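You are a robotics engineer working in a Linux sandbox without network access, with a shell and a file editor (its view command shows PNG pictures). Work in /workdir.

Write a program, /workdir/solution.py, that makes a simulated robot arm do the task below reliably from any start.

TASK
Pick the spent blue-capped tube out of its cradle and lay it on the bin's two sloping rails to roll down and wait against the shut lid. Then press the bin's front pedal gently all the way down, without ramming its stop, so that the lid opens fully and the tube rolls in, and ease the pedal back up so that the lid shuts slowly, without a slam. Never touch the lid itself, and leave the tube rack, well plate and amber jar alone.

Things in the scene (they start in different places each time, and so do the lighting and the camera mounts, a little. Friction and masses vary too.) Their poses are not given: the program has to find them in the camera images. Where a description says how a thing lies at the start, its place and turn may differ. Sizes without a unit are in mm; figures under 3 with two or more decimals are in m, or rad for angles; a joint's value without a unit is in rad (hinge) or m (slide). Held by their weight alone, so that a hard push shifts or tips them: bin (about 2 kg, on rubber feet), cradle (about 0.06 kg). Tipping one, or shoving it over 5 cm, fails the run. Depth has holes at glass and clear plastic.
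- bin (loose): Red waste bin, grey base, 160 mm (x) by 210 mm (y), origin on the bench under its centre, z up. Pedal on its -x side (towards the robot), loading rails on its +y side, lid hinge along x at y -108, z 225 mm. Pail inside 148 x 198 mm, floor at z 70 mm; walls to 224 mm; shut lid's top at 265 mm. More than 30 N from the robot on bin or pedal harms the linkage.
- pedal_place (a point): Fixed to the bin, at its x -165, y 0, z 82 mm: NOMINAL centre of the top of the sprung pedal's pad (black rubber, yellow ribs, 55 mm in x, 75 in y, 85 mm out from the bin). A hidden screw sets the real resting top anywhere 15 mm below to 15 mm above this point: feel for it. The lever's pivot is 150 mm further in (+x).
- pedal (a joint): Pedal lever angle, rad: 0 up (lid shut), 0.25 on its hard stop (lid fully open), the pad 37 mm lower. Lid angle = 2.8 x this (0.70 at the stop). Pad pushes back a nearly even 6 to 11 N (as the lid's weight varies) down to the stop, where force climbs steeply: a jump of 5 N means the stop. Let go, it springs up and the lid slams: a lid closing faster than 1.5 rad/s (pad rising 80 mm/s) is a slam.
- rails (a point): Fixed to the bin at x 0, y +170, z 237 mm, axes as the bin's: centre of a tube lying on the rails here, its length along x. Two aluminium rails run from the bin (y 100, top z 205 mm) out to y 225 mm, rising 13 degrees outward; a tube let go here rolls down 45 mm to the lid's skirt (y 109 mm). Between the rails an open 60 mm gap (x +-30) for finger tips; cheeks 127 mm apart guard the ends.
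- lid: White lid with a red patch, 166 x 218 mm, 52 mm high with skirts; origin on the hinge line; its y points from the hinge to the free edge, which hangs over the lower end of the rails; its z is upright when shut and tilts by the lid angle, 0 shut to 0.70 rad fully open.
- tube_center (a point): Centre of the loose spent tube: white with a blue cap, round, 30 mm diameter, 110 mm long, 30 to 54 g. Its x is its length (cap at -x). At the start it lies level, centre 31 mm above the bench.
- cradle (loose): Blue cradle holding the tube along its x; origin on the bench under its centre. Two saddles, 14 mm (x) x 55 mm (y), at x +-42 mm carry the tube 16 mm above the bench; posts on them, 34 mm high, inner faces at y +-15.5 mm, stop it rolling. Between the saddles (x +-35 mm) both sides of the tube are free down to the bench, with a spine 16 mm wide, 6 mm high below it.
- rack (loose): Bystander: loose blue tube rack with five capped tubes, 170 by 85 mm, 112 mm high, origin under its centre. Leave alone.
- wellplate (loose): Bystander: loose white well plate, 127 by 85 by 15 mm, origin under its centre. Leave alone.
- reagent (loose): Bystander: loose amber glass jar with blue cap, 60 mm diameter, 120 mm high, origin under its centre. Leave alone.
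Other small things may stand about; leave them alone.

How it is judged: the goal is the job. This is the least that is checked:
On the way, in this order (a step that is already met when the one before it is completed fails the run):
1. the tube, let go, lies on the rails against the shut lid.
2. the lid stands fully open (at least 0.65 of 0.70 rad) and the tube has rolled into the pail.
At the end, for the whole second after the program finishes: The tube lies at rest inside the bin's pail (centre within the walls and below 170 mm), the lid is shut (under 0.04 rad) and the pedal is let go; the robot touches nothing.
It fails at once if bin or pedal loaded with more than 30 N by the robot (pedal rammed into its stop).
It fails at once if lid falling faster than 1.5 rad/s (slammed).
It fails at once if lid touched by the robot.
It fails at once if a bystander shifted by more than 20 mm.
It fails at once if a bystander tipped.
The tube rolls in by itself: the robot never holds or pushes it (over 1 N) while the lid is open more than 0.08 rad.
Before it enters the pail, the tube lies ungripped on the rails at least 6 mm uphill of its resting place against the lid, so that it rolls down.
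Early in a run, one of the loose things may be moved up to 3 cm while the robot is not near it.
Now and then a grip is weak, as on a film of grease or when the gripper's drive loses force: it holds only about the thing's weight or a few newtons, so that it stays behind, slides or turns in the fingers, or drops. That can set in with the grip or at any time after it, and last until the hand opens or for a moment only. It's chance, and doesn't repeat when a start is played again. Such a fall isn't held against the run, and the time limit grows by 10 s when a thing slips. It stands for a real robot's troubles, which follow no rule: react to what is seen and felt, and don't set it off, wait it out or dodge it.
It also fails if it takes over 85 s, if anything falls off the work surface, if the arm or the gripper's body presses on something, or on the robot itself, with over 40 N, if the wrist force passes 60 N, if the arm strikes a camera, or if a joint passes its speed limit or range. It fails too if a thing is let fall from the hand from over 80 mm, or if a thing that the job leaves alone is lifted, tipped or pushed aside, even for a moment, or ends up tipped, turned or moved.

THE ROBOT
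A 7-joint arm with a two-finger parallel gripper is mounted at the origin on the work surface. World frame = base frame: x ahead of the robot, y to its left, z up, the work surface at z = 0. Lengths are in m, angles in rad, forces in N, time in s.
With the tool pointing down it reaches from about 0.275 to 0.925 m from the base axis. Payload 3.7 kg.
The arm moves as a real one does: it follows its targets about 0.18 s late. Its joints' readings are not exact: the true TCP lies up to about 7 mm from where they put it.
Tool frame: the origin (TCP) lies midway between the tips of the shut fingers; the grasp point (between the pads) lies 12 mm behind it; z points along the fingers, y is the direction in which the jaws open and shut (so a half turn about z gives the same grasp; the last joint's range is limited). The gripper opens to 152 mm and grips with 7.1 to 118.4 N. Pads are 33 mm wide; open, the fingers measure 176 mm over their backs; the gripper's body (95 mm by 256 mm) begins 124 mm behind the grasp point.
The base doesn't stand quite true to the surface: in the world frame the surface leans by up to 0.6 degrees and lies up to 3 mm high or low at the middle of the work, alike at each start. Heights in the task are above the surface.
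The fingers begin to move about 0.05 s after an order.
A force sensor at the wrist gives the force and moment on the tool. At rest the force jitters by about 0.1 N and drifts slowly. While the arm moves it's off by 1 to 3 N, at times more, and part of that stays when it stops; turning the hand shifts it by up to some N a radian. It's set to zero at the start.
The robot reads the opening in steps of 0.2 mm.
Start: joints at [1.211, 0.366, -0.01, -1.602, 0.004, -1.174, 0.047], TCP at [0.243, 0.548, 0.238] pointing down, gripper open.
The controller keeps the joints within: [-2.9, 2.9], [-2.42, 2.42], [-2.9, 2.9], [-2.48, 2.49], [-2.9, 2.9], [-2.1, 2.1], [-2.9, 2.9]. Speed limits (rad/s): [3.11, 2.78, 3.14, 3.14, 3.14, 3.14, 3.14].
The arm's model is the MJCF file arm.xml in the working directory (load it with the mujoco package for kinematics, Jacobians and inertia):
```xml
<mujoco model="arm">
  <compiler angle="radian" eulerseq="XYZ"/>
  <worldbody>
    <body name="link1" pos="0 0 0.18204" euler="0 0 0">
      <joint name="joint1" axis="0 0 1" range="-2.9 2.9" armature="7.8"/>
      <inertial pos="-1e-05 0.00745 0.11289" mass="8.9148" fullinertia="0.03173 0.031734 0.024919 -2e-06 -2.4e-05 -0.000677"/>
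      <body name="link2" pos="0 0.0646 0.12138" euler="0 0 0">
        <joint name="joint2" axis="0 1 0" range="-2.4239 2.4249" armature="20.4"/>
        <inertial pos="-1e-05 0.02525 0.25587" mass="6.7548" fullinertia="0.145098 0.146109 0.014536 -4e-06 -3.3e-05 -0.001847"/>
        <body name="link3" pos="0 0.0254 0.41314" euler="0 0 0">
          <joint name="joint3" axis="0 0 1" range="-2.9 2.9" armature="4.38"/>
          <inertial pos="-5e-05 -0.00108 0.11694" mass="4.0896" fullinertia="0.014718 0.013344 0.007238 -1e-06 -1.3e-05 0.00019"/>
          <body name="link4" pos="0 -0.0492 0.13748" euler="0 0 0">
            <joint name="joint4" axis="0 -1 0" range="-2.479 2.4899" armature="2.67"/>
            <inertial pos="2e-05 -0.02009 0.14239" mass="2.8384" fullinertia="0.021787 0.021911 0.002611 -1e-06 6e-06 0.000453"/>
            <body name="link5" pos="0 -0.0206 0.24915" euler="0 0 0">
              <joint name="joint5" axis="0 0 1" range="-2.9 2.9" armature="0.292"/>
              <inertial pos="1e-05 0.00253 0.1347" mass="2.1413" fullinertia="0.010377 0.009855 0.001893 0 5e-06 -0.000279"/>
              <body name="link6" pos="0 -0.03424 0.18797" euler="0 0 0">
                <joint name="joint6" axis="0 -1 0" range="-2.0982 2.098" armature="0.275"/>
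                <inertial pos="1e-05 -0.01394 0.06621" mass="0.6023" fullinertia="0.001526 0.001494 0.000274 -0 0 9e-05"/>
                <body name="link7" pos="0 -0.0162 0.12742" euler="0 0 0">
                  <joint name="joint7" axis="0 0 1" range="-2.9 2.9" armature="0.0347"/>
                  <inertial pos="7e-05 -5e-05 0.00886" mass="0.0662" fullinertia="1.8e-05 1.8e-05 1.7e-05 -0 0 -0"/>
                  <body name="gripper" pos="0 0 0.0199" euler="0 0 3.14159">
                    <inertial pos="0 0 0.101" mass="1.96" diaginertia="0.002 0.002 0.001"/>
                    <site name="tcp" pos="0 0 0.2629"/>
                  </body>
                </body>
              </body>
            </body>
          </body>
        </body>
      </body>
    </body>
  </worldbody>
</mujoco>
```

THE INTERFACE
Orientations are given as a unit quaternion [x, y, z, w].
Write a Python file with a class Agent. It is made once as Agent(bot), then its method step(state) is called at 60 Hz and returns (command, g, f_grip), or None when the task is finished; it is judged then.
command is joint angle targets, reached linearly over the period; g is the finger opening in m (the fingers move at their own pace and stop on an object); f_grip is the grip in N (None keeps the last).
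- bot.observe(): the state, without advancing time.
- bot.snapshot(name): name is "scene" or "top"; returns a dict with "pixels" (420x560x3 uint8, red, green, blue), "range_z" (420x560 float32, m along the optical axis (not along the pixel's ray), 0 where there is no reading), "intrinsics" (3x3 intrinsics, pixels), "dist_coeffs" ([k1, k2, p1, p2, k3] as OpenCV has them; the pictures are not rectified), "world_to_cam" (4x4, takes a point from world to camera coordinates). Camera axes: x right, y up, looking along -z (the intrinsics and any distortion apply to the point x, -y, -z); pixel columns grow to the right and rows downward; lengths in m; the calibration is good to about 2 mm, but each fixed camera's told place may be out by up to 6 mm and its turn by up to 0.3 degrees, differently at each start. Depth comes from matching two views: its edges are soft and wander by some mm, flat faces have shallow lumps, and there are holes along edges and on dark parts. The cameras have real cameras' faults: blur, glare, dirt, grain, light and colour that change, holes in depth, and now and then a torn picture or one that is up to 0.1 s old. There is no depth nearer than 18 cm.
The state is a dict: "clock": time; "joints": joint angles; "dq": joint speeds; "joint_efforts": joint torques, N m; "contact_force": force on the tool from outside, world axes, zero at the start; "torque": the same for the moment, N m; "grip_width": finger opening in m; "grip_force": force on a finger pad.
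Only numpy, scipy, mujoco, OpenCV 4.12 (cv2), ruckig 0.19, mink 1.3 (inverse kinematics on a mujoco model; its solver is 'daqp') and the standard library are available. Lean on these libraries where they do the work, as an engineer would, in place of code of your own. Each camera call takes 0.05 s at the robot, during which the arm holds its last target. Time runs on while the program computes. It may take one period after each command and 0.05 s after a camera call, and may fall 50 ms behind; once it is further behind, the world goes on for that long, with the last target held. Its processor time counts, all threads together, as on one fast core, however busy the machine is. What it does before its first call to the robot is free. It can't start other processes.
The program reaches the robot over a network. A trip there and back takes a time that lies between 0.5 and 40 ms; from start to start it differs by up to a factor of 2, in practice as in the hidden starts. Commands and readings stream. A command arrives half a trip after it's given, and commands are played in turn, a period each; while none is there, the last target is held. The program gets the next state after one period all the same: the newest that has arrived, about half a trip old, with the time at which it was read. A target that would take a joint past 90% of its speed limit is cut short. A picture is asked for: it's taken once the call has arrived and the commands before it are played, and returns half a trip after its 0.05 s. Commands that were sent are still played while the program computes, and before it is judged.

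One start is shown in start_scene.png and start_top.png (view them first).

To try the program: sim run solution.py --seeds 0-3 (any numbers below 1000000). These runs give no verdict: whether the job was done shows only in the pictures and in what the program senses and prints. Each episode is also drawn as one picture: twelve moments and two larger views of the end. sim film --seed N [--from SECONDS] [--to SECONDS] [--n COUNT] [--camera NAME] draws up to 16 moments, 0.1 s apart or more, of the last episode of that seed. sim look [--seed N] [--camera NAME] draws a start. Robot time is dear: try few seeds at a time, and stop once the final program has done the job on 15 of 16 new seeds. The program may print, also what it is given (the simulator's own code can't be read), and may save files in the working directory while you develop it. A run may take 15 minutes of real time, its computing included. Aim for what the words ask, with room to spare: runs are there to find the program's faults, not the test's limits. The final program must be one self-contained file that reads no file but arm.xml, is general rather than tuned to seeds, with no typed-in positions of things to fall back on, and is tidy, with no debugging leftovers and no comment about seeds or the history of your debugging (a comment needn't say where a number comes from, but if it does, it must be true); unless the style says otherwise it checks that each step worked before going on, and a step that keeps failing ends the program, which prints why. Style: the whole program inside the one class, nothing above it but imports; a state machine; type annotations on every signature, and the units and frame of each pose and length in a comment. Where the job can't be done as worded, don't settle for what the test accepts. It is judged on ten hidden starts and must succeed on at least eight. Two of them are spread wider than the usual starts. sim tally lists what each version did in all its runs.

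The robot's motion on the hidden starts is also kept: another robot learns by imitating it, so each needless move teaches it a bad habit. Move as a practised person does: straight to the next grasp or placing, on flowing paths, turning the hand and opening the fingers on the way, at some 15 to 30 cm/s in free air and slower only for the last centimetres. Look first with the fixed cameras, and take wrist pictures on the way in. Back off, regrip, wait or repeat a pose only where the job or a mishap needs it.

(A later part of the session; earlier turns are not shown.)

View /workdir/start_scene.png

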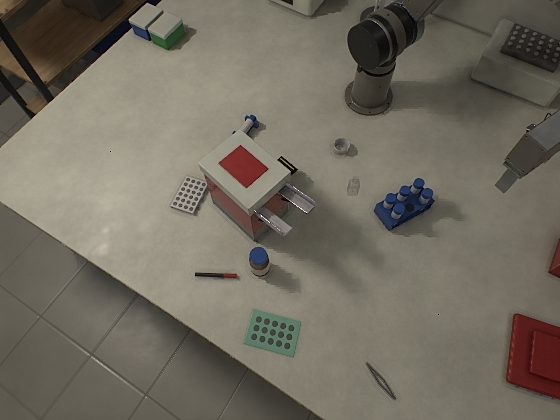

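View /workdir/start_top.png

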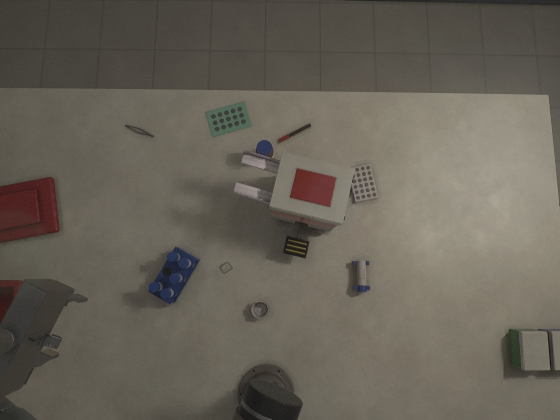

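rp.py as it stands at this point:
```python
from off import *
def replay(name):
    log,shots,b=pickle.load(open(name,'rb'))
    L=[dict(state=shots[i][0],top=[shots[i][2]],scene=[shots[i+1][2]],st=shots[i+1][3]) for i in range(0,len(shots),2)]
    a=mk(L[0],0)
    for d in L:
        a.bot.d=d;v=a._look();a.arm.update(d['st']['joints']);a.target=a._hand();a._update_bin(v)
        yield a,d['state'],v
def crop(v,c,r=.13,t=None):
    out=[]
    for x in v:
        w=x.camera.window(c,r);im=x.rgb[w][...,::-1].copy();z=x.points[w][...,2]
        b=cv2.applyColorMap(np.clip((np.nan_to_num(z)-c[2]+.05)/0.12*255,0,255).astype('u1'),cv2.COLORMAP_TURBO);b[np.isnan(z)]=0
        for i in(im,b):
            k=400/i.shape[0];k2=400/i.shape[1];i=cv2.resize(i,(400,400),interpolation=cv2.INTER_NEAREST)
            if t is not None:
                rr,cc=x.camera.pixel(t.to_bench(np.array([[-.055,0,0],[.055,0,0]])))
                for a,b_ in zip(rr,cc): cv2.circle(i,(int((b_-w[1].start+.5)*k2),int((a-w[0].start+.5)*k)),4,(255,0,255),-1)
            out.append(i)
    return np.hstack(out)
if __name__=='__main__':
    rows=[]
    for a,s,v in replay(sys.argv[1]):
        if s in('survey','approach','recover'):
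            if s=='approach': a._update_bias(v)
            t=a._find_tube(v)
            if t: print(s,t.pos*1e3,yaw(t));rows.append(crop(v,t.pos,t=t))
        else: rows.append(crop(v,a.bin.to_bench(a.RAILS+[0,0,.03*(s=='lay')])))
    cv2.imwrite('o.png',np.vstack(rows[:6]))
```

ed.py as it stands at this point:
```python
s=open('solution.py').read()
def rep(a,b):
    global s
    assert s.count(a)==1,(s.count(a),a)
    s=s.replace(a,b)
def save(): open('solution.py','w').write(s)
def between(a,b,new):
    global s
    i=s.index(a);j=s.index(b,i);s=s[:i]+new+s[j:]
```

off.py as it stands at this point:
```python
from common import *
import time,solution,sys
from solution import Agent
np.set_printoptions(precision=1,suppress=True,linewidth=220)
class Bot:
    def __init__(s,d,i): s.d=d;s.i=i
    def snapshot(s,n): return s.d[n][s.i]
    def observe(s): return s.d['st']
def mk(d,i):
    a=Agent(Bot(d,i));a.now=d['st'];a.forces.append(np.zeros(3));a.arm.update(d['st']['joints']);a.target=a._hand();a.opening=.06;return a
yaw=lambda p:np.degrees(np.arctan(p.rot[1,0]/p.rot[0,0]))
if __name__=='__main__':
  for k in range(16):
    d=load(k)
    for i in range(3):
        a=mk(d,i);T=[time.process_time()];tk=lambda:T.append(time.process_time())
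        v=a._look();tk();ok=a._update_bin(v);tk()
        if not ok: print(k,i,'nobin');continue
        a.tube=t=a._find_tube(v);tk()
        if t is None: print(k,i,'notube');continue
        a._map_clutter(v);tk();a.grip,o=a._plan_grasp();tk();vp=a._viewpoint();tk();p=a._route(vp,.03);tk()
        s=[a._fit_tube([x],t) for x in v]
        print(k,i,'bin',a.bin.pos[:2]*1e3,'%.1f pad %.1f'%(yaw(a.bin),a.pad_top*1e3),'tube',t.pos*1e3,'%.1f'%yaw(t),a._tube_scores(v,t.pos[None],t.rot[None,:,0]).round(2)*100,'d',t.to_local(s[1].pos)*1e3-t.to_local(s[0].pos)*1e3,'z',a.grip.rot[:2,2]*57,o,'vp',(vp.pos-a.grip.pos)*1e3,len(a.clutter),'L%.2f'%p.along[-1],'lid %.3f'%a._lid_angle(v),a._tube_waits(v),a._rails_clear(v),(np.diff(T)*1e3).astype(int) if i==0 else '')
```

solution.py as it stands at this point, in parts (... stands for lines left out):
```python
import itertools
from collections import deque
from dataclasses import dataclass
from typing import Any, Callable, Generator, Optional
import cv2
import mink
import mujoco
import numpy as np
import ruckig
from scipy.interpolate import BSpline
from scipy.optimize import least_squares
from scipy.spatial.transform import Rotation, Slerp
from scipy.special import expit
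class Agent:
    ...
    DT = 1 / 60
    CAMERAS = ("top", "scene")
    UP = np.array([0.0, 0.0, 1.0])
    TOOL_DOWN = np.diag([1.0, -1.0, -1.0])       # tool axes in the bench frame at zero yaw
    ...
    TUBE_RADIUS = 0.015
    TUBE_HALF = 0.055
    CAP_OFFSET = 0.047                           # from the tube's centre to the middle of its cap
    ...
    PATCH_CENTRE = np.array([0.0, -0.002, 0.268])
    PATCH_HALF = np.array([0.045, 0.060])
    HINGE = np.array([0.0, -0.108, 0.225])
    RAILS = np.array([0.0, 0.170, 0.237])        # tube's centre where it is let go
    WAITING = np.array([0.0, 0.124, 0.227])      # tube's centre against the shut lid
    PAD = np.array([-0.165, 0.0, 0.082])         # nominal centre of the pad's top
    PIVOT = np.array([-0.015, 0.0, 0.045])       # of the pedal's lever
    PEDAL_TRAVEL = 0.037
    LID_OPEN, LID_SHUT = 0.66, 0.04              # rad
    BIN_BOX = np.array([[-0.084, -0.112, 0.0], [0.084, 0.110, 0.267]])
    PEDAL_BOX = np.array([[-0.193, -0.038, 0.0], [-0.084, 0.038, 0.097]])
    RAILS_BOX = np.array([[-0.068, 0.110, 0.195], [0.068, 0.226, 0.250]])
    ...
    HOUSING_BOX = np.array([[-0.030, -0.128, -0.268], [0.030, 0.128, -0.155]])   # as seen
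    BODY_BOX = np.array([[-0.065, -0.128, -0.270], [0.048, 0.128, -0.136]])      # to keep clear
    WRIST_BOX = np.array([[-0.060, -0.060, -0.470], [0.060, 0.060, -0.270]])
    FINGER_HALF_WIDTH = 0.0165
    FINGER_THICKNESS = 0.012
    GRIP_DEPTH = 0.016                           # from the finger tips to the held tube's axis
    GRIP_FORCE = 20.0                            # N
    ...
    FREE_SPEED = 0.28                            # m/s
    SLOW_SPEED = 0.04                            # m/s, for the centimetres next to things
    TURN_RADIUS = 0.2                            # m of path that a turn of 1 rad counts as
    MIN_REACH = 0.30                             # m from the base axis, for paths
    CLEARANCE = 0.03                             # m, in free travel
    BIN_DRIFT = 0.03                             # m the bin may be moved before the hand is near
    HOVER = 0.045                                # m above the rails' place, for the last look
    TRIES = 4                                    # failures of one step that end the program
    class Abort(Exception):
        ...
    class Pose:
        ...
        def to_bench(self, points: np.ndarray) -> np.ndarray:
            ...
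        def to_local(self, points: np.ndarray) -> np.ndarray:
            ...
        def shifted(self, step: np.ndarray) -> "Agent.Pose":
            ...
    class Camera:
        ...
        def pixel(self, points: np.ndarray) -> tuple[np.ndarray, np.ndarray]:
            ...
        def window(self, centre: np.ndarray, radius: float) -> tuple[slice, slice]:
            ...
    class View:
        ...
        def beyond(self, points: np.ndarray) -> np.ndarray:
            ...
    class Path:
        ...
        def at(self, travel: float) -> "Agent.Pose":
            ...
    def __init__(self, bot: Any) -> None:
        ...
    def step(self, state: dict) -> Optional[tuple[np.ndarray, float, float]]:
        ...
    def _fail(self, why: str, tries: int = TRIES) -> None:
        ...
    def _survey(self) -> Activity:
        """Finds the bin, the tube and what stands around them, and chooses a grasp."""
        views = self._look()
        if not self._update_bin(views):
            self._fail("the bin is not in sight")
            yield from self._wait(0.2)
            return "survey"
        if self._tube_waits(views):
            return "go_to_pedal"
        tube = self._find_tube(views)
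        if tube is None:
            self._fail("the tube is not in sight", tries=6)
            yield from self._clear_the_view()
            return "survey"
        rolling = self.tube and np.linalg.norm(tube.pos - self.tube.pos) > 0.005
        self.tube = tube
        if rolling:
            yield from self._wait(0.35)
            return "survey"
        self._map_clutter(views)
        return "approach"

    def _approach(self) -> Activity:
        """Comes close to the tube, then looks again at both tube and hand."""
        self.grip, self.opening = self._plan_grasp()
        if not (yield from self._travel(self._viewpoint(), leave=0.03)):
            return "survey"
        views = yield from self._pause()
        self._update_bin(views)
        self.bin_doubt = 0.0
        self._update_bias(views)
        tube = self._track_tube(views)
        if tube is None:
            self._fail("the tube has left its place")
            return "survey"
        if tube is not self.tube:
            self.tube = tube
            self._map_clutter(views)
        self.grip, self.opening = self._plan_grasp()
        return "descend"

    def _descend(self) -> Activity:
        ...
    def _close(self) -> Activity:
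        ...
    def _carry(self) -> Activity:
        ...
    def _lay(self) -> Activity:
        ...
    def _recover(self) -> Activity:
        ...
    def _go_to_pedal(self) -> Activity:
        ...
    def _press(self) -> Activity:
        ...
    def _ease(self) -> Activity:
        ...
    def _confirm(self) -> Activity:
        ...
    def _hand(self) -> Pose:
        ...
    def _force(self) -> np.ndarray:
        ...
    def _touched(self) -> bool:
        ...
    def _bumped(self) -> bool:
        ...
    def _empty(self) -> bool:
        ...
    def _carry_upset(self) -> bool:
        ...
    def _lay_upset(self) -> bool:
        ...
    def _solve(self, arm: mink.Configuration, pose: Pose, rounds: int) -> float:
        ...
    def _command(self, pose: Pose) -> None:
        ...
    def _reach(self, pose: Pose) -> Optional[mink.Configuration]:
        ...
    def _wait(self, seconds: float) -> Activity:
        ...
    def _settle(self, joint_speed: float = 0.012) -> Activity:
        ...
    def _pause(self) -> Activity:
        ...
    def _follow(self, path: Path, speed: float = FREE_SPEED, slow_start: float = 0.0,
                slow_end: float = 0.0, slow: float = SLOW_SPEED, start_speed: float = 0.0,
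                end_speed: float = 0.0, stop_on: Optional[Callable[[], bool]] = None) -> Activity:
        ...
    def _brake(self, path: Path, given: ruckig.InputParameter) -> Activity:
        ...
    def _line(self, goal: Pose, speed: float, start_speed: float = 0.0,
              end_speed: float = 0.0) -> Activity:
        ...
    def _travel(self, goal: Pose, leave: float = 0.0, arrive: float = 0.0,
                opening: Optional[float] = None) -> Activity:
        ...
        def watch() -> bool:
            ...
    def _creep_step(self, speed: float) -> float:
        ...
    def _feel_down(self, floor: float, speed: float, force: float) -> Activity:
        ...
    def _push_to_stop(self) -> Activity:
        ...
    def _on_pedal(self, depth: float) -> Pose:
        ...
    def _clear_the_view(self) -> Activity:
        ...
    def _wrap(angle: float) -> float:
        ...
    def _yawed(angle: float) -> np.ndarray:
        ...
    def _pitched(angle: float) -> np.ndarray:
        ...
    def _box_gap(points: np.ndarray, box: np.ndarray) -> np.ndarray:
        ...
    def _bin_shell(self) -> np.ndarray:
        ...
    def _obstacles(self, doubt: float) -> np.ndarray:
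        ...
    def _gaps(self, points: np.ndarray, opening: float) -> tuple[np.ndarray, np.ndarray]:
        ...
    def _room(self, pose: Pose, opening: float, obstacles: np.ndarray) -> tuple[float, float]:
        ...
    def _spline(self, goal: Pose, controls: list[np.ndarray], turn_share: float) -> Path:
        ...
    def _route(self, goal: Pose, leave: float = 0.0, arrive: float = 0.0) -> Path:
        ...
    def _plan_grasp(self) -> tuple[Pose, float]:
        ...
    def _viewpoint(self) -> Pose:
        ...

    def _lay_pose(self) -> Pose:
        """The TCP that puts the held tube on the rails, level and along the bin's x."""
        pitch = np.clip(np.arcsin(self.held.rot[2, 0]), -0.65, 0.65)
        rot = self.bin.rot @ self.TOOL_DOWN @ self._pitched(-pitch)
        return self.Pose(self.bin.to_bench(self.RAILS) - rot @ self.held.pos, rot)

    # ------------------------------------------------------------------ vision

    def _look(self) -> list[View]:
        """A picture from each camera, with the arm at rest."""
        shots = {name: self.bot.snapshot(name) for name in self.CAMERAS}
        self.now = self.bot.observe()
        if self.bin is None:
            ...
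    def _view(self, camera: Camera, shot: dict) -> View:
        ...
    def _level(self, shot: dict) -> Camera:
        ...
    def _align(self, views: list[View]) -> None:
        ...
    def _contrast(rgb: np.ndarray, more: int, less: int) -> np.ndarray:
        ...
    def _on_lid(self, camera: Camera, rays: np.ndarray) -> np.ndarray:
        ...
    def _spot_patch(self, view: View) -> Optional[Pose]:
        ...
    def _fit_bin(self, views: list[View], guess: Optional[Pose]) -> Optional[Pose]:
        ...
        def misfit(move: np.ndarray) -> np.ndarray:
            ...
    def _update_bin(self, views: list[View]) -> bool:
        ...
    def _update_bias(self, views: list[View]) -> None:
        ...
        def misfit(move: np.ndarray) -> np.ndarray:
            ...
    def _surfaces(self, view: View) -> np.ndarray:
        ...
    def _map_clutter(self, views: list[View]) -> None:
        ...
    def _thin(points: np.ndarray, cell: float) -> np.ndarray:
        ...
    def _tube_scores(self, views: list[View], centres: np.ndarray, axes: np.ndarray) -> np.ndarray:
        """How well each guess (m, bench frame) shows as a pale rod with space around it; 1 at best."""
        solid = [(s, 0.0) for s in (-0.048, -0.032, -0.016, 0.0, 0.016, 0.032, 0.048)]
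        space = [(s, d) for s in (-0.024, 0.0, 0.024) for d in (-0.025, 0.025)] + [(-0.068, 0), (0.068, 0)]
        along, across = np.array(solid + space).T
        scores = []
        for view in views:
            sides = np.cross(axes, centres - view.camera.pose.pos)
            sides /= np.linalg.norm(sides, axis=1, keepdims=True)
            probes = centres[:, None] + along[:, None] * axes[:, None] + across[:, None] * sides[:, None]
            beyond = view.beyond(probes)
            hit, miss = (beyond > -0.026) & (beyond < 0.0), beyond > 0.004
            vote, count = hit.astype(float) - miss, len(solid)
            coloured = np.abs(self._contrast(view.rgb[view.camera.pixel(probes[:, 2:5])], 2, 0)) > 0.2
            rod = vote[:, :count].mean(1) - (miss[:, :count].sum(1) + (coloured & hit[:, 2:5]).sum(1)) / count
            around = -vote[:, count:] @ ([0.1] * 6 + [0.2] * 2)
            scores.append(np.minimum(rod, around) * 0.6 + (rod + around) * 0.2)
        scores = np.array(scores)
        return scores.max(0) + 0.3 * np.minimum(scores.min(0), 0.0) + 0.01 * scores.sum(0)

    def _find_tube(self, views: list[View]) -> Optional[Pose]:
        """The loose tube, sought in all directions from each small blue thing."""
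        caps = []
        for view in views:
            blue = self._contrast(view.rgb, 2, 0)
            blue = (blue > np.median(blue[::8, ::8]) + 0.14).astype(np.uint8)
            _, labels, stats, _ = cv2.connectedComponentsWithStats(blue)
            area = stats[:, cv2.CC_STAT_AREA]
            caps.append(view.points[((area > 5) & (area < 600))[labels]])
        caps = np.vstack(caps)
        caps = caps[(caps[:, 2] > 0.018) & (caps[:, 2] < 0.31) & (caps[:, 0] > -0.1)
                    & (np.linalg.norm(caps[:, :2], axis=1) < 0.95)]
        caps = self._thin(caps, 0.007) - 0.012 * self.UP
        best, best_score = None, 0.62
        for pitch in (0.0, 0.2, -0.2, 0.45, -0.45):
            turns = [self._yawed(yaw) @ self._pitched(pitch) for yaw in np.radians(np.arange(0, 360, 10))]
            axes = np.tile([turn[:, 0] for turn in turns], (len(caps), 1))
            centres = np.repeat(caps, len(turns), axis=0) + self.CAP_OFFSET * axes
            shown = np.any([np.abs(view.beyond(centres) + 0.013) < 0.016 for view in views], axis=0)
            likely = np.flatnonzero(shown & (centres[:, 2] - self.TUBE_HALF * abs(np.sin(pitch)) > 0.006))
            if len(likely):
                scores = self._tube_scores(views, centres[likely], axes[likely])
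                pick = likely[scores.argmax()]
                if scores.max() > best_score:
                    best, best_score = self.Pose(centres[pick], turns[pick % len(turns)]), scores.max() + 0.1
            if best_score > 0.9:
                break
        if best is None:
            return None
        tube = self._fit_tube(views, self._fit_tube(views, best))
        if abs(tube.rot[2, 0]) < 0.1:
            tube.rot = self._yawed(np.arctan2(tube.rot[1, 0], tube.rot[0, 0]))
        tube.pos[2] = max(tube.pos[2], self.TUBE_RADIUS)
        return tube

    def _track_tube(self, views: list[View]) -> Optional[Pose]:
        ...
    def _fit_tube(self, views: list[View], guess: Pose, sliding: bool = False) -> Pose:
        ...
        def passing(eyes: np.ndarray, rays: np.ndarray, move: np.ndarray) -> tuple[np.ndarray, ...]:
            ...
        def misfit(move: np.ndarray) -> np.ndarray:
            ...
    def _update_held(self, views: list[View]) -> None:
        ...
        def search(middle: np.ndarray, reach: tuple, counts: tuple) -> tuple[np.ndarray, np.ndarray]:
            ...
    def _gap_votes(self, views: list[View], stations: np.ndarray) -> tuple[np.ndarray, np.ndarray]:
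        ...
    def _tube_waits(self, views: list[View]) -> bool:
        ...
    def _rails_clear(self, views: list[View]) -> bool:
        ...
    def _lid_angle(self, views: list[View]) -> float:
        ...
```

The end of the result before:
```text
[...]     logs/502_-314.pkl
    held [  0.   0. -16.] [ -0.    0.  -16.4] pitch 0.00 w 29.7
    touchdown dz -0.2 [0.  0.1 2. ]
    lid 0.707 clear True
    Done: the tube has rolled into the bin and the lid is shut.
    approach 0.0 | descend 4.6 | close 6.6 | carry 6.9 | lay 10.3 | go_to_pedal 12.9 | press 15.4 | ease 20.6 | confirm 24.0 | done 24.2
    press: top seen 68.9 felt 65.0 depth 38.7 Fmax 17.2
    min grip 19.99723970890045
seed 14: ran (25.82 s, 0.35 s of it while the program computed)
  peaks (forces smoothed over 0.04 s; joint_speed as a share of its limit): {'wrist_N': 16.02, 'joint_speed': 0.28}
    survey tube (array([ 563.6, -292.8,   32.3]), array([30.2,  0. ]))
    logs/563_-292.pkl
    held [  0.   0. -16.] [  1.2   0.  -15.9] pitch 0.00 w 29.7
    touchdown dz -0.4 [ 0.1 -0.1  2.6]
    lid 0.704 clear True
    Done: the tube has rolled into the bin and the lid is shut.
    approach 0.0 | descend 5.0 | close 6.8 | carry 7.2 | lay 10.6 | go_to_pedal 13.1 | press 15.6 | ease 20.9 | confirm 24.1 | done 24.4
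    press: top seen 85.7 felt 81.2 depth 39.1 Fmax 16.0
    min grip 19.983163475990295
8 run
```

```bash
cd /workdir; cat > drop.py <<'E'
    def hook(s,r):
        if s.state in('carry','lay') and not hasattr(s,'t0'):
            s.t0=s.now['clock']; s.delay=DELAY
        if hasattr(s,'t0') and 0<s.now['clock']-s.t0-s.delay<0.3:
            if not hasattr(s,'said'): s.said=1; print('DROP at',s.bin.to_local(s._hand().pos)*1e3)
            return r[0],0.036,r[2]
        return r
E
i=20; for d in 0.3 1.1 1.7 2.3 2.9; do (cat solution.py tail.py; sed "s/DELAY/$d/" drop.py) > dev$i.py; sim run dev$i.py --seeds $i-$i | grep -v -e printed: -e 'lid -\?0.00' -e '^1 run'; i=$((i+1)); done
```

```text
seed 20: ran (31.98 s, 0.51 s of it while the program computed)
  peaks (forces smoothed over 0.04 s; joint_speed as a share of its limit): {'wrist_N': 16.66, 'joint_speed': 0.25}
    survey tube (array([ 463.8, -360.2,   31.7]), array([26.4,  0. ]))
    logs/463_-360.pkl
    DROP at [-215.  -216.2   15.8]
    7.9 s, carry: the tube slipped from the fingers
    survey tube (array([ 146.6, -884.4,   69.4]), array([139.8,   6.7]))
    survey tube (array([ 455.9, -358. ,   34.8]), array([27.7,  0. ]))
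    survey tube (array([ 458.5, -358.2,   34. ]), array([29.1,  0. ]))
    held [  0.   0. -16.] [ -2.3   0.  -14.3] pitch 0.00 w 29.7
    touchdown dz 1.1 [-0.2 -0.1  2.4]
    lid 0.705 clear True
    Done: the tube has rolled into the bin and the lid is shut.
    approach 0.0 | descend 4.6 | close 6.5 | carry 6.8 | recover 7.9 | survey 8.2 | approach 9.3 | descend 10.7 | close 13.1 | carry 13.4 | lay 16.7 | go_to_pedal 19.1 | press 21.6 | ease 26.8 | confirm 30.3 | done 30.5
    press: top seen 79.1 felt 74.2 depth 38.9 Fmax 17.0
    min grip 0.0
seed 20 drawn, picture: /workdir/pics/film_37_20.png
seed 21: ran (38.33 s, 0.82 s of it while the program computed)
  peaks (forces smoothed over 0.04 s; joint_speed as a share of its limit): {'wrist_N': 16.94, 'joint_speed': 0.3}
    survey tube (array([ 544.2, -379.4,   29.8]), array([37.3,  0. ]))
    logs/544_-379.pkl
    DROP at [ -60.5 -284.    88.8]
    9.1 s, carry: the tube slipped from the fingers
    survey tube (array([ 197.6, -869.3,   35.8]), array([86.5,  0. ]))
    survey tube (array([ 196.7, -881.5,   21.9]), array([89.9,  0. ]))
    survey tube None
    10.8 s, survey: the tube is not in sight
    survey tube (array([ 405.2, -179.9,   15. ]), array([26.4,  0. ]))
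    survey tube (array([ 406.7, -179.8,   15. ]), array([27.4,  0. ]))
    held [  0.   0. -11.] [ -0.8   0.  -11. ] pitch 0.00 w 29.7
    touchdown dz -1.0 [0.2 0.3 1.5]
    lid 0.702 clear True
    Done: the tube has rolled into the bin and the lid is shut.
    approach 0.0 | descend 5.0 | close 6.9 | carry 7.2 | recover 9.1 | survey 9.6 | approach 14.0 | descend 16.8 | close 19.3 | carry 19.6 | lay 22.7 | go_to_pedal 25.3 | press 27.8 | ease 33.2 | confirm 36.6 | done 36.8
    press: top seen 85.7 felt 81.7 depth 39.4 Fmax 17.3
    min grip 0.0
seed 21 drawn, picture: /workdir/pics/film_38_21.png
seed 22: ran (12.05 s, 0.42 s of it while the program computed)
  peaks (forces smoothed over 0.04 s; joint_speed as a share of its limit): {'wrist_N': 2.32, 'joint_speed': 0.22}
    survey tube (array([ 461.7, -444. ,   28.9]), array([-29.1,   0. ]))
    logs/461_-443.pkl
    DROP at [-212.4 -270.7  198.5]
    9.7 s, carry: the tube slipped from the fingers
    survey tube (array([ 147.1, -833.4,   37.3]), array([-178.6,    0. ]))
    survey tube (array([ 146.2, -833.7,   33.1]), array([179.,   0.]))
    Stopped in approach: the tube lies where the hand cannot grasp it
    approach 0.0 | descend 5.1 | close 6.9 | carry 7.2 | recover 9.7 | survey 10.0 | done 10.5
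    min grip 0.0
seed 22 drawn, picture: /workdir/pics/film_39_22.png
seed 23: ran (36.23 s, 0.72 s of it while the program computed)
  peaks (forces smoothed over 0.04 s; joint_speed as a share of its limit): {'wrist_N': 16.15, 'joint_speed': 0.32}
    survey tube (array([ 584.2, -363.7,   30.7]), array([40.2,  0. ]))
    logs/584_-363.pkl
    DROP at [-214.9  -55.   250.4]
    10.6 s, carry: the tube slipped from the fingers
    survey tube (array([235.3, -44.3,  15. ]), array([-1.7,  0. ]))
    survey tube (array([233.1, -59.8,  15. ]), array([2.3, 0. ]))
    survey tube (array([234.3, -65.4,  15. ]), array([-1.8,  0. ]))
    survey tube (array([233.6, -65.2,  15.4]), array([0.1, 0. ]))
    tilt [-11.9   0. ] 0.06
    TRACK (array([-2.2, -6.4, -0. ]), np.float64(-1.5803245115224456))
    tilt [-11.9   0. ] 0.06
    held [-0.   0.  -8.2] [-2.5  0.  -7.6] pitch -0.21 w 29.7
    touchdown dz -0.6 [ 0.3 -0.1  2.3]
    lid 0.700 clear True
    Done: the tube has rolled into the bin and the lid is shut.
    approach 0.0 | descend 5.4 | close 7.2 | carry 7.5 | recover 10.6 | survey 11.1 | approach 12.6 | descend 15.0 | close 17.3 | carry 17.6 | lay 20.7 | go_to_pedal 23.4 | press 25.9 | ease 31.3 | confirm 34.5 | done 34.7
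    press: top seen 87.3 felt 80.6 depth 39.1 Fmax 16.4
    min grip 0.0
seed 23 drawn, picture: /workdir/pics/film_40_23.png
seed 24: ran (22.06 s, 1.37 s of it while the program computed)
  peaks (forces smoothed over 0.04 s; joint_speed as a share of its limit): {'wrist_N': 3.21, 'joint_speed': 0.26}
    survey tube (array([ 484.5, -395.4,   30.1]), array([32.4,  0. ]))
    logs/484_-395.pkl
    DROP at [-135.7  124.9  317.2]
    10.4 s, carry: the tube slipped from the fingers
    14.4 s, go_to_pedal: the tube does not lie against the lid
    survey tube (array([ 194.8, -876.8,   31.8]), array([ 99.6, -16.4]))
    survey tube (array([ 186.1, -879.4,   15. ]), array([ 98.5, -27.9]))
    survey tube (array([ 192.3, -883.3,   26.8]), array([100.1, -18.5]))
    survey tube (array([ 186. , -875.7,   15. ]), array([ 93.1, -28.2]))
    survey tube (array([ 189.5, -878.7,   23.5]), array([ 95.5, -11.4]))
    survey tube (array([ 193.5, -878.7,   37.2]), array([ 99.2, -19.4]))
    survey tube (array([ 195.2, -884.4,   33.3]), array([ 98.2, -10.3]))
    survey tube (array([ 190.5, -881.1,   16. ]), array([ 96.6, -20.1]))
    survey tube (array([ 186.4, -860.8,   15. ]), array([ 88. , -15.3]))
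    survey tube (array([ 194.2, -855.8,   15. ]), array([ 84.9, -17.1]))
    survey tube (array([ 193.6, -878.9,   29.3]), array([ 98. , -18.3]))
    survey tube (array([ 196. , -875. ,   27.6]), array([ 97.7, -22.9]))
    Stopped in approach: the tube lies where the hand cannot grasp it
    approach 0.0 | descend 4.8 | close 6.6 | carry 6.9 | go_to_pedal 10.4 | survey 14.4 | done 20.5
    min grip 0.0
seed 24 drawn, picture: /workdir/pics/film_41_24.png
```

View /workdir/pics/film_39_22.png

View /workdir/pics/film_41_24.png

```bash
cd /workdir; cat > f1.py <<'E'
from rp import *
import glob
rows=[]
for n in ['463_-360','544_-379','461_-443','584_-363','484_-395']:
  for j,(a,s,v) in enumerate(replay(f'logs/{n}.pkl')):
    if s in('survey',):
        t=a._find_tube(v)
        if t:
            print(n,j,t.pos*1e3,t.rot[2,0].round(2),[a._tube_scores([x],t.pos[None],t.rot[None,:,0]).round(2)[0] for x in v])
            if (n,j) in(('463_-360',2),('461_-443',2),('484_-395',6),('544_-379',5),('584_-363',3)):rows.append(crop(v,t.pos,t=t))
cv2.imwrite('o.png',np.vstack(rows))
E
python f1.py
```

View /workdir/o.png

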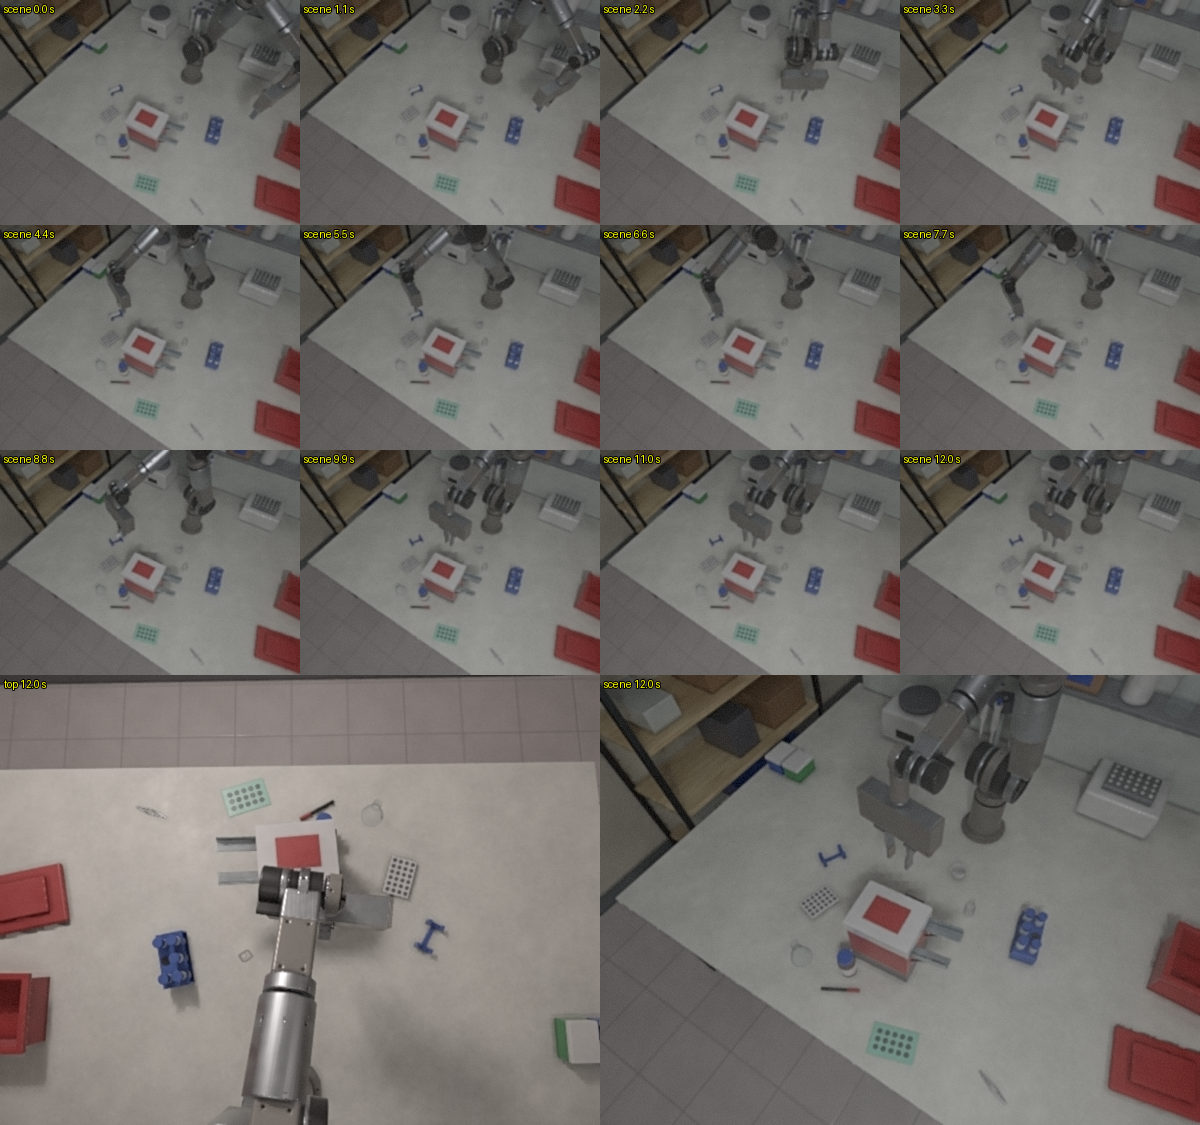

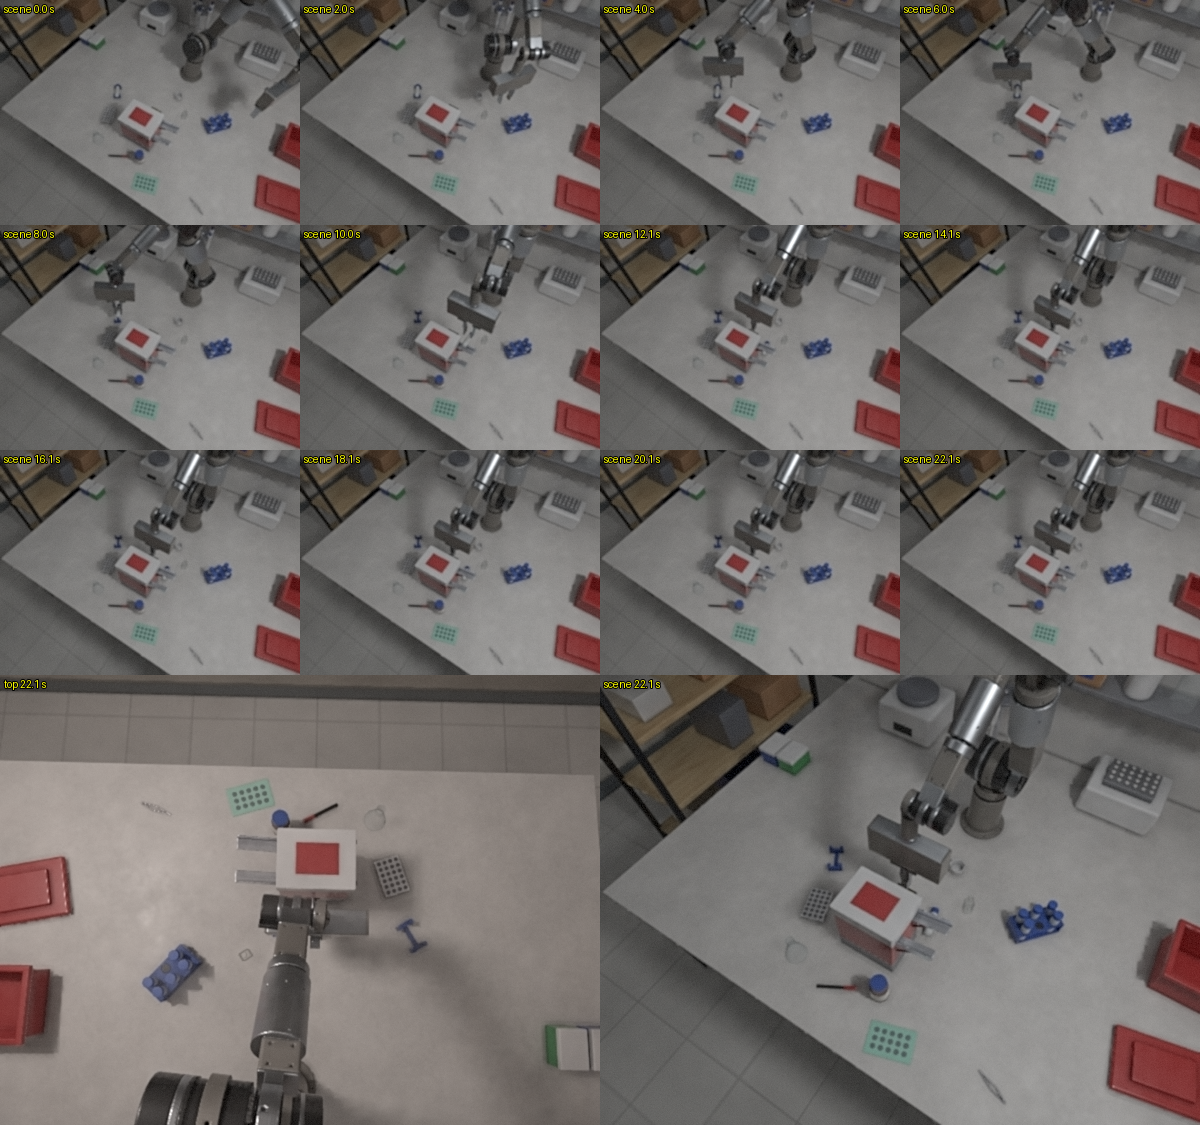

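```text
463_-360 0 [ 463.8 -360.2   31.7] 0.0 [np.float64(0.93), np.float64(0.39)]
463_-360 2 [ 146.6 -884.4   69.4] 0.12 [np.float64(0.2), np.float64(0.42)]
463_-360 3 [ 455.9 -358.    34.8] 0.0 [np.float64(0.0), np.float64(0.6)]
463_-360 4 [ 458.5 -358.2   34. ] 0.0 [np.float64(0.0), np.float64(0.52)]
544_-379 0 [ 544.2 -379.4   29.8] 0.0 [np.float64(0.93), np.float64(1.01)]
544_-379 2 [ 197.6 -869.3   35.8] 0.0 [np.float64(0.22), np.float64(0.22)]
544_-379 3 [ 196.7 -881.5   21.9] 0.0 [np.float64(0.1), np.float64(0.18)]
544_-379 5 [ 405.2 -179.9   15. ] 0.0 [np.float64(1.01), np.float64(0.44)]
544_-379 6 [ 406.7 -179.8   15. ] 0.0 [np.float64(1.01), np.float64(0.41)]
461_-443 0 [ 461.7 -444.    28.9] 0.0 [np.float64(1.01), np.float64(1.01)]
461_-443 2 [ 147.1 -833.4   37.3] 0.0 [np.float64(0.77), np.float64(0.42)]
461_-443 3 [ 146.2 -833.7   33.1] 0.0 [np.float64(0.71), np.float64(0.61)]
584_-363 0 [ 584.2 -363.7   30.7] 0.0 [np.float64(1.01), np.float64(1.01)]
584_-363 2 [235.3 -44.3  15. ] 0.0 [np.float64(1.01), np.float64(0.14)]
584_-363 3 [233.1 -59.8  15. ] 0.0 [np.float64(0.93), np.float64(0.02)]
584_-363 4 [234.3 -65.4  15. ] 0.0 [np.float64(1.01), np.float64(0.04)]
584_-363 5 [233.6 -65.2  15.4] 0.0 [np.float64(1.01), np.float64(0.04)]
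484_-395 0 [ 484.5 -395.4   30.1] 0.0 [np.float64(1.01), np.float64(1.01)]
484_-395 6 [ 194.8 -876.8   31.8] -0.28 [np.float64(0.11), np.float64(0.33)]
484_-395 7 [ 186.1 -879.4   15. ] -0.47 [np.float64(-0.52), np.float64(-0.52)]
484_-395 8 [ 192.3 -883.3   26.8] -0.32 [np.float64(0.18), np.float64(0.2)]
484_-395 9 [ 186.  -875.7   15. ] -0.47 [np.float64(-0.7), np.float64(-0.17)]
484_-395 10 [ 189.5 -878.7   23.5] -0.2 [np.float64(0.22), np.float64(0.31)]
484_-395 11 [ 193.5 -878.7   37.2] -0.33 [np.float64(0.29), np.float64(0.36)]
484_-395 12 [ 195.2 -884.4   33.3] -0.18 [np.float64(0.1), np.float64(0.33)]
484_-395 13 [ 190.5 -881.1   16. ] -0.34 [np.float64(-0.17), np.float64(0.03)]
484_-395 14 [ 186.4 -860.8   15. ] -0.26 [np.float64(-0.56), np.float64(0.11)]
484_-395 15 [ 194.2 -855.8   15. ] -0.29 [np.float64(0.03), np.float64(-0.24)]
484_-395 16 [ 193.6 -878.9   29.3] -0.31 [np.float64(0.18), np.float64(0.36)]
484_-395 17 [ 196.  -875.    27.6] -0.39 [np.float64(-0.17), np.float64(0.17)]
```

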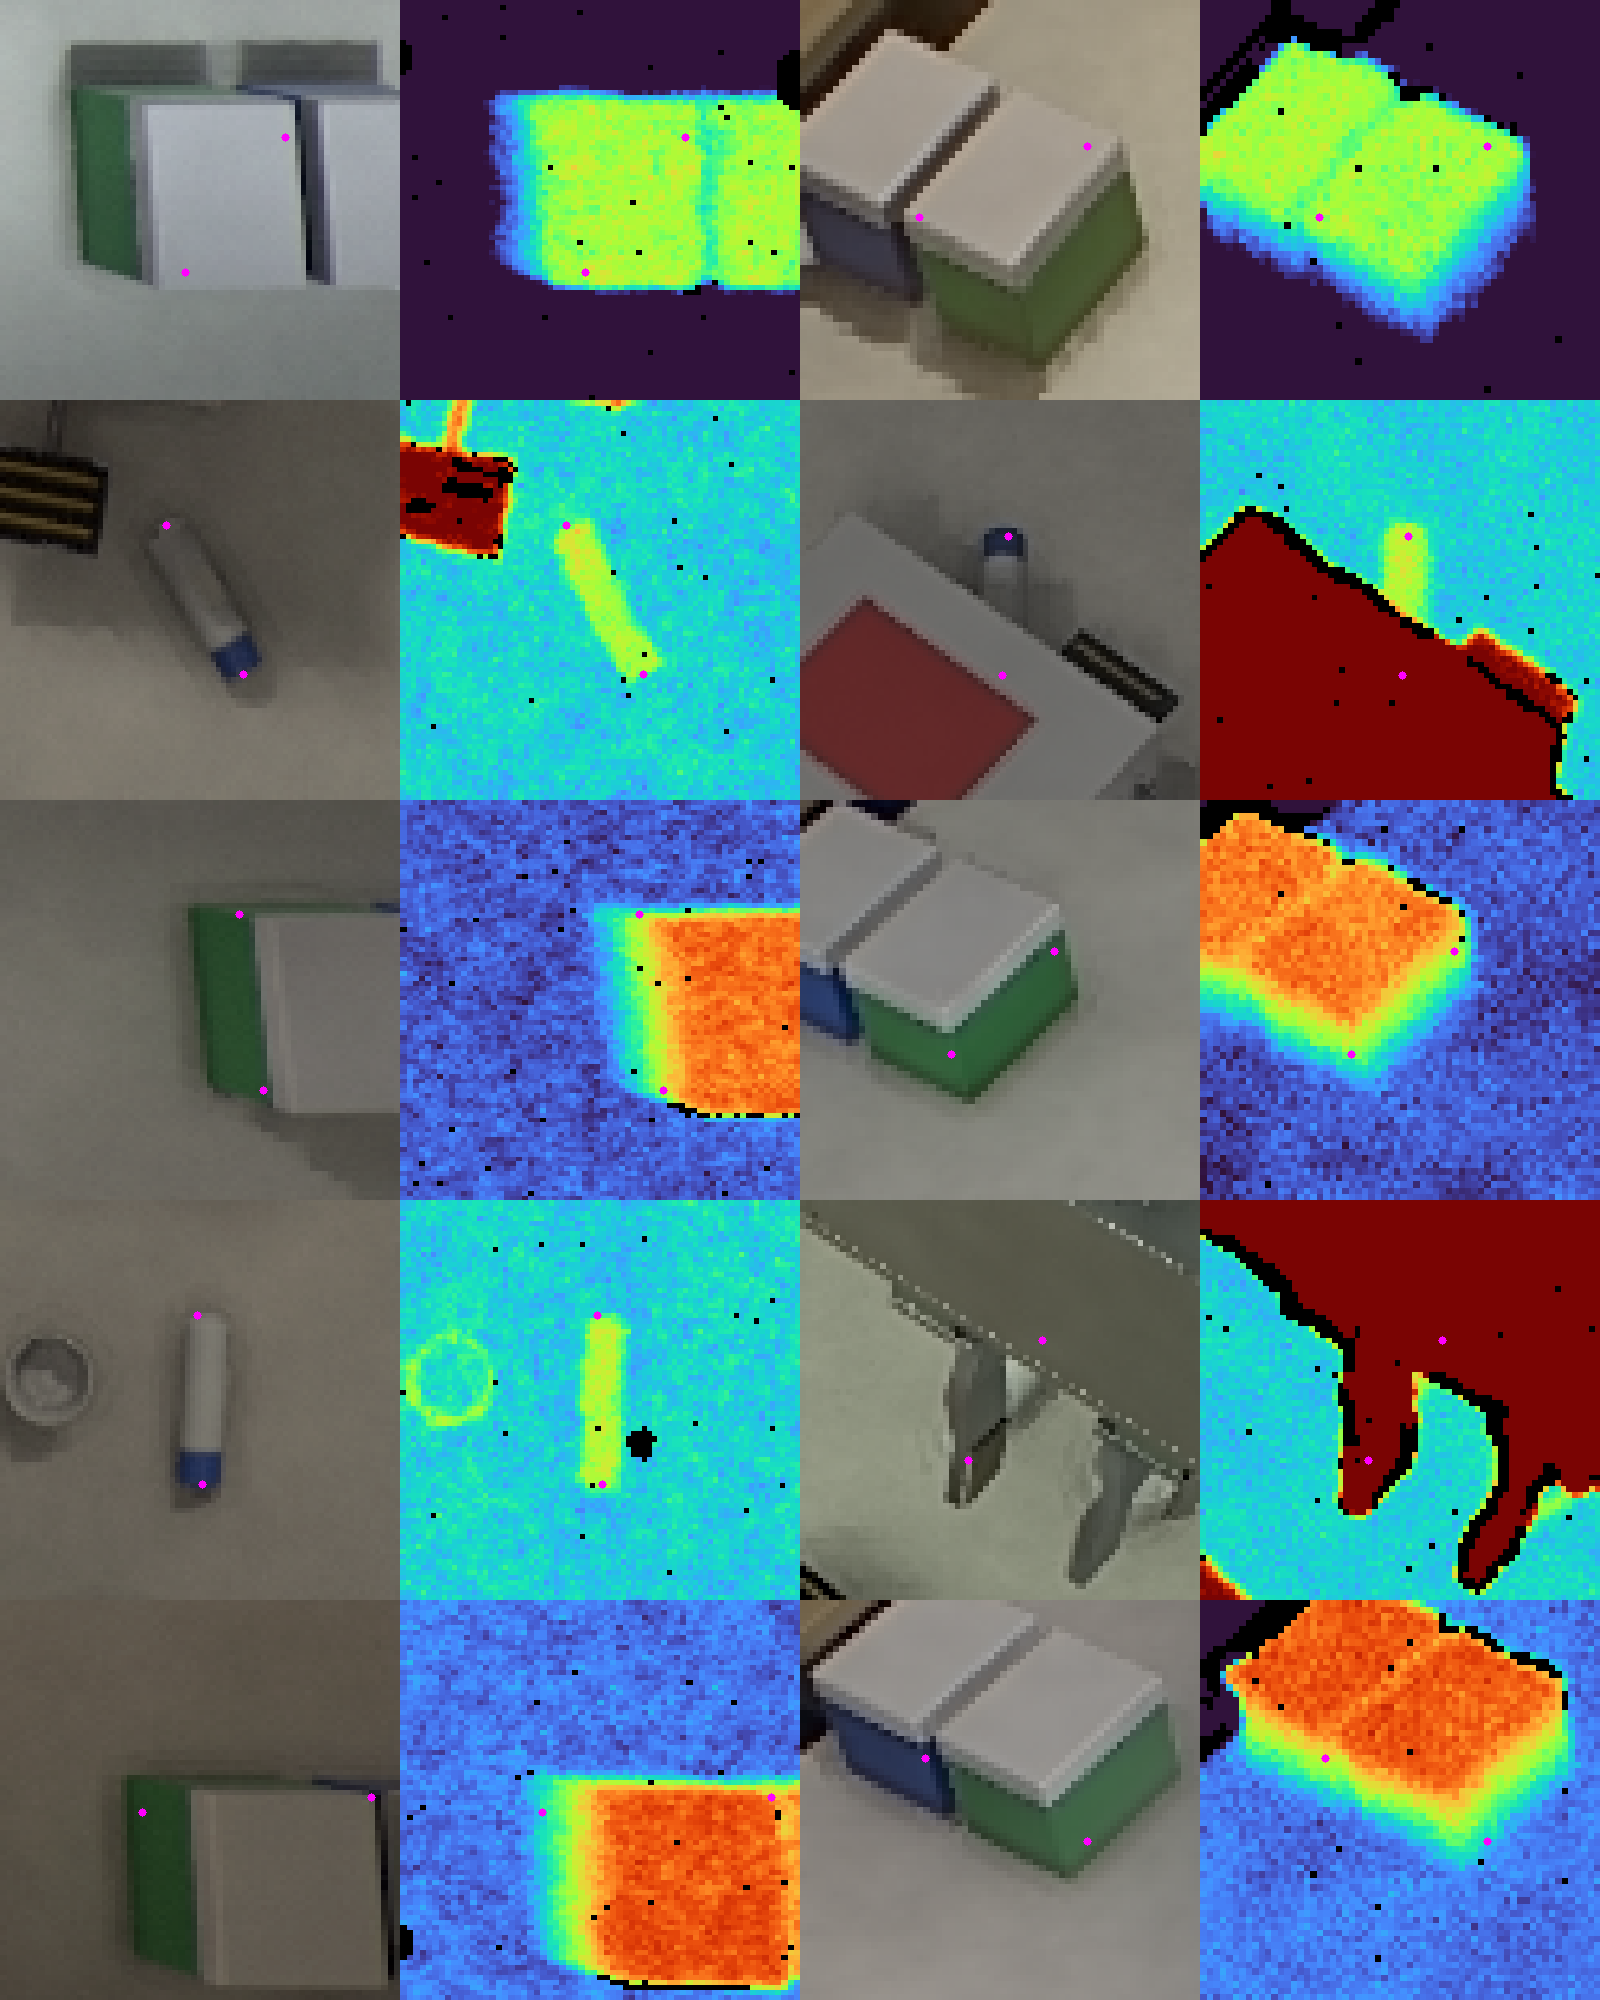

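```bash
cd /workdir; python - <<'E'
from ed import *
between('''            hit, miss = (beyond > -0.026)''','''            scores.append''','''            hit, miss = (beyond > -0.026) & (beyond < 0.0), beyond > 0.004
            crowded = (beyond > -0.05) & (beyond < 0.0)      # anything nearer only hides the spot
            count = len(solid)
            body = view.rgb[view.camera.pixel(probes[:, 2:5])].astype(np.float32)
            coloured = (np.ptp(body, axis=-1) > 0.3 * body.max(-1) + 5) & hit[:, 2:5]
            rod = (hit[:, :count].sum(1) - 2 * miss[:, :count].sum(1) - 2 * coloured.sum(1)) / count
            around = (miss[:, count:] - crowded[:, count:].astype(float)) @ ([0.1] * 6 + [0.2] * 2)
''')
rep('''            blue = self._contrast(view.rgb, 2, 0)
            blue = (blue > np.median(blue[::8, ::8]) + 0.14).astype(np.uint8)
''','''            over_red, over_green = self._contrast(view.rgb, 2, 0), self._contrast(view.rgb, 2, 1)
            blue = ((over_red > np.median(over_red[::8, ::8]) + 0.13)
                    & (over_green > np.median(over_green[::8, ::8]) + 0.06)).astype(np.uint8)
''')
rep("best, best_score = None, 0.62","best, best_score = None, 0.7")
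rep('''        tube = self._fit_tube(views, self._fit_tube(views, best))
''','''        tube = self._fit_tube(views, self._fit_tube(views, best))
        if self._tube_scores(views, tube.pos[None], tube.rot[None, :, 0])[0] < 0.55:
            return None
''')
between('''        rolling = self.tube''','''        self._map_clutter(views)
        return "approach"''','''        moved = self.tube and np.linalg.norm(tube.pos - self.tube.pos) > 0.005
        self.tube = tube
        if moved:
            self._fail("the tube has moved; waiting for it to lie still", tries=30)
            yield from self._wait(0.35)
            return "survey"
''')
between('''        pitch = np.clip(np.arcsin(self.held''','''    # ------------------------------------------------------------------ vision''','''        pitch = np.arcsin(self.held.rot[2, 0])
        tilt = np.clip(pitch, -0.65, 0.65)
        rot = self.TOOL_DOWN @ self._pitched(-tilt)
        tcp = self.RAILS - rot @ self.held.pos + self.TUBE_HALF * abs(np.sin(pitch - tilt)) * self.UP
        if abs(tcp[0]) > 0.01:                   # the tube has slid: the tips are over a rail
            tcp[2] = max(tcp[2], self.RAILS[2] - 0.006 + self.FINGER_HALF_WIDTH * abs(np.sin(tilt)))
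        return self.Pose(self.bin.to_bench(tcp), self.bin.rot @ rot)

''')
save()
E
export OMP_NUM_THREADS=1 OPENBLAS_NUM_THREADS=1; sed -i 's/^cv2.imwrite.*//' f1.py; python f1.py; python off.py | grep -o -e 'notube' -e '\[[0-9]*\.\] d' | sort | uniq -c
cat > h4.py <<'E'
from rp import *
import glob
for n in sorted(glob.glob('logs/*'))+sorted(glob.glob('old/*')):
  o=[n]
  for a,s,v in replay(n):
    if s=='survey' and a.tube is None:a.tube=a._find_tube(v)
    if s=='approach':
        t=a._track_tube(v);o+=['same' if t is a.tube else t and (t.pos-a.tube.pos)*1e3,a._tube_scores(v,a.tube.pos[None],a.tube.rot[None,:,0])*100]
        t0=a.tube;e=[]
        for k in range(8):
            d=np.r_[np.cos(k*.8),np.sin(k*.8),0]*.028;a.tube=Agent.Pose(t0.pos+d,a._yawed(.1*(k%3-1))@t0.rot);t=a._track_tube(v);e.append(np.linalg.norm(t.pos-t0.pos)*1e3 if t else -1)
        o.append(np.array(e));break
  print(*o)
E
python h4.py
```

```text
463_-360 0 [ 463.8 -360.2   31.7] 0.0 [np.float64(0.93), np.float64(0.39)]
463_-360 2 [ 458.2 -359.4   31.8] 0.0 [np.float64(0.0), np.float64(0.58)]
463_-360 3 [ 456.9 -358.    34.5] 0.0 [np.float64(0.0), np.float64(0.58)]
463_-360 4 [ 457.3 -359.2   34.3] 0.0 [np.float64(0.0), np.float64(0.52)]
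544_-379 0 [ 544.2 -379.4   29.8] 0.0 [np.float64(0.93), np.float64(1.01)]
544_-379 5 [ 405.2 -179.9   15. ] 0.0 [np.float64(1.01), np.float64(0.44)]
544_-379 6 [ 406.7 -179.8   15. ] 0.0 [np.float64(1.01), np.float64(0.41)]
461_-443 0 [ 461.7 -444.    28.9] 0.0 [np.float64(1.01), np.float64(1.01)]
584_-363 0 [ 584.2 -363.7   30.7] 0.0 [np.float64(1.01), np.float64(1.01)]
584_-363 2 [235.3 -44.3  15. ] 0.0 [np.float64(1.01), np.float64(0.14)]
584_-363 3 [233.1 -59.8  15. ] 0.0 [np.float64(0.93), np.float64(0.02)]
584_-363 4 [234.4 -65.5  15. ] 0.0 [np.float64(1.01), np.float64(0.04)]
584_-363 5 [233.6 -65.2  15.4] 0.0 [np.float64(1.01), np.float64(0.04)]
484_-395 0 [ 484.5 -395.4   30.1] 0.0 [np.float64(1.01), np.float64(1.01)]
      4 [101.] d
     42 [102.] d
      1 [78.] d
      1 [90.] d
logs/369_-423.pkl same [85.5] [3.3 2.7 1.7 2.9 2.6 1.9 2.8 2.5]
logs/380_-271.pkl same [45.1] [1.4 1.3 1.9 0.6 0.8 1.1 0.9 1.7]
logs/455_-323.pkl same [93.5] [0.4 0.7 1.2 0.6 0.4 0.5 0.3 0.4]
logs/461_-443.pkl same [84.9] [4.3 3.8 3.6 3.4 3.3 4.7 3.2 3.6]
logs/463_-360.pkl same [36.1] [1.6 1.5 2.5 3.3 6.8 1.5 2.4 1.4]
logs/471_-461.pkl same [69.1] [1.3 0.2 0.4 0.3 0.1 0.7 0.8 0.4]
logs/477_-469.pkl same [92.9] [1.5 2.5 3.7 1.8 3.2 2.8 2.3 1.8]
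logs/484_-298.pkl same [84.8] [1.1 1.  2.4 2.1 0.9 2.2 0.6 1.1]
logs/484_-395.pkl same [101.3] [1.5 1.5 2.1 1.3 1.9 1.5 1.6 1.7]
logs/502_-314.pkl same [60.7] [1.5 2.3 1.7 1.4 2.3 3.2 1.6 2.2]
logs/544_-379.pkl same [85.1] [0.5 1.  1.2 1.1 1.2 1.  0.8 1.4]
logs/563_-292.pkl same [68.8] [1.4 1.  2.7 1.1 2.5 2.8 1.7 1.8]
logs/584_-363.pkl same [93.1] [1.1 0.7 0.4 1.5 1.1 0.3 1.3 0.7]
old/58_-10.pkl same [92.9] [1.6 1.  2.5 1.4 1.8 2.4 1.7 3. ]
old/60_-17.pkl same [85.2] [1.4 0.4 1.1 0.9 0.9 0.7 2.  2.2]
old/60_-4.pkl same [93.4] [2.5 3.3 2.8 2.5 2.4 2.4 2.3 3. ]
old/61_6.pkl same [101.] [1.3 1.5 1.6 2.3 1.6 2.3 1.2 1.6]
old/64_-12.pkl same [84.9] [3.  1.9 2.1 2.7 2.1 2.1 2.5 2.3]
old/64_-4.pkl same [69.] [2.8 3.2 3.1 2.6 3.2 2.5 2.6 3.1]
old/66_-6.pkl same [84.9] [1.2 0.9 1.1 0.2 1.  1.1 1.2 1. ]
old/68_-2.pkl same [68.9] [1.2 1.5 1.1 1.4 1.2 1.2 0.9 0.9]
old/68_15.pkl same [85.5] [2.4 2.3 1.2 1.3 1.4 1.  2.1 1.5]
old/71_5.pkl same [76.8] [2.3 3.2 3.1 1.9 3.2 2.7 2.4 2.7]
```

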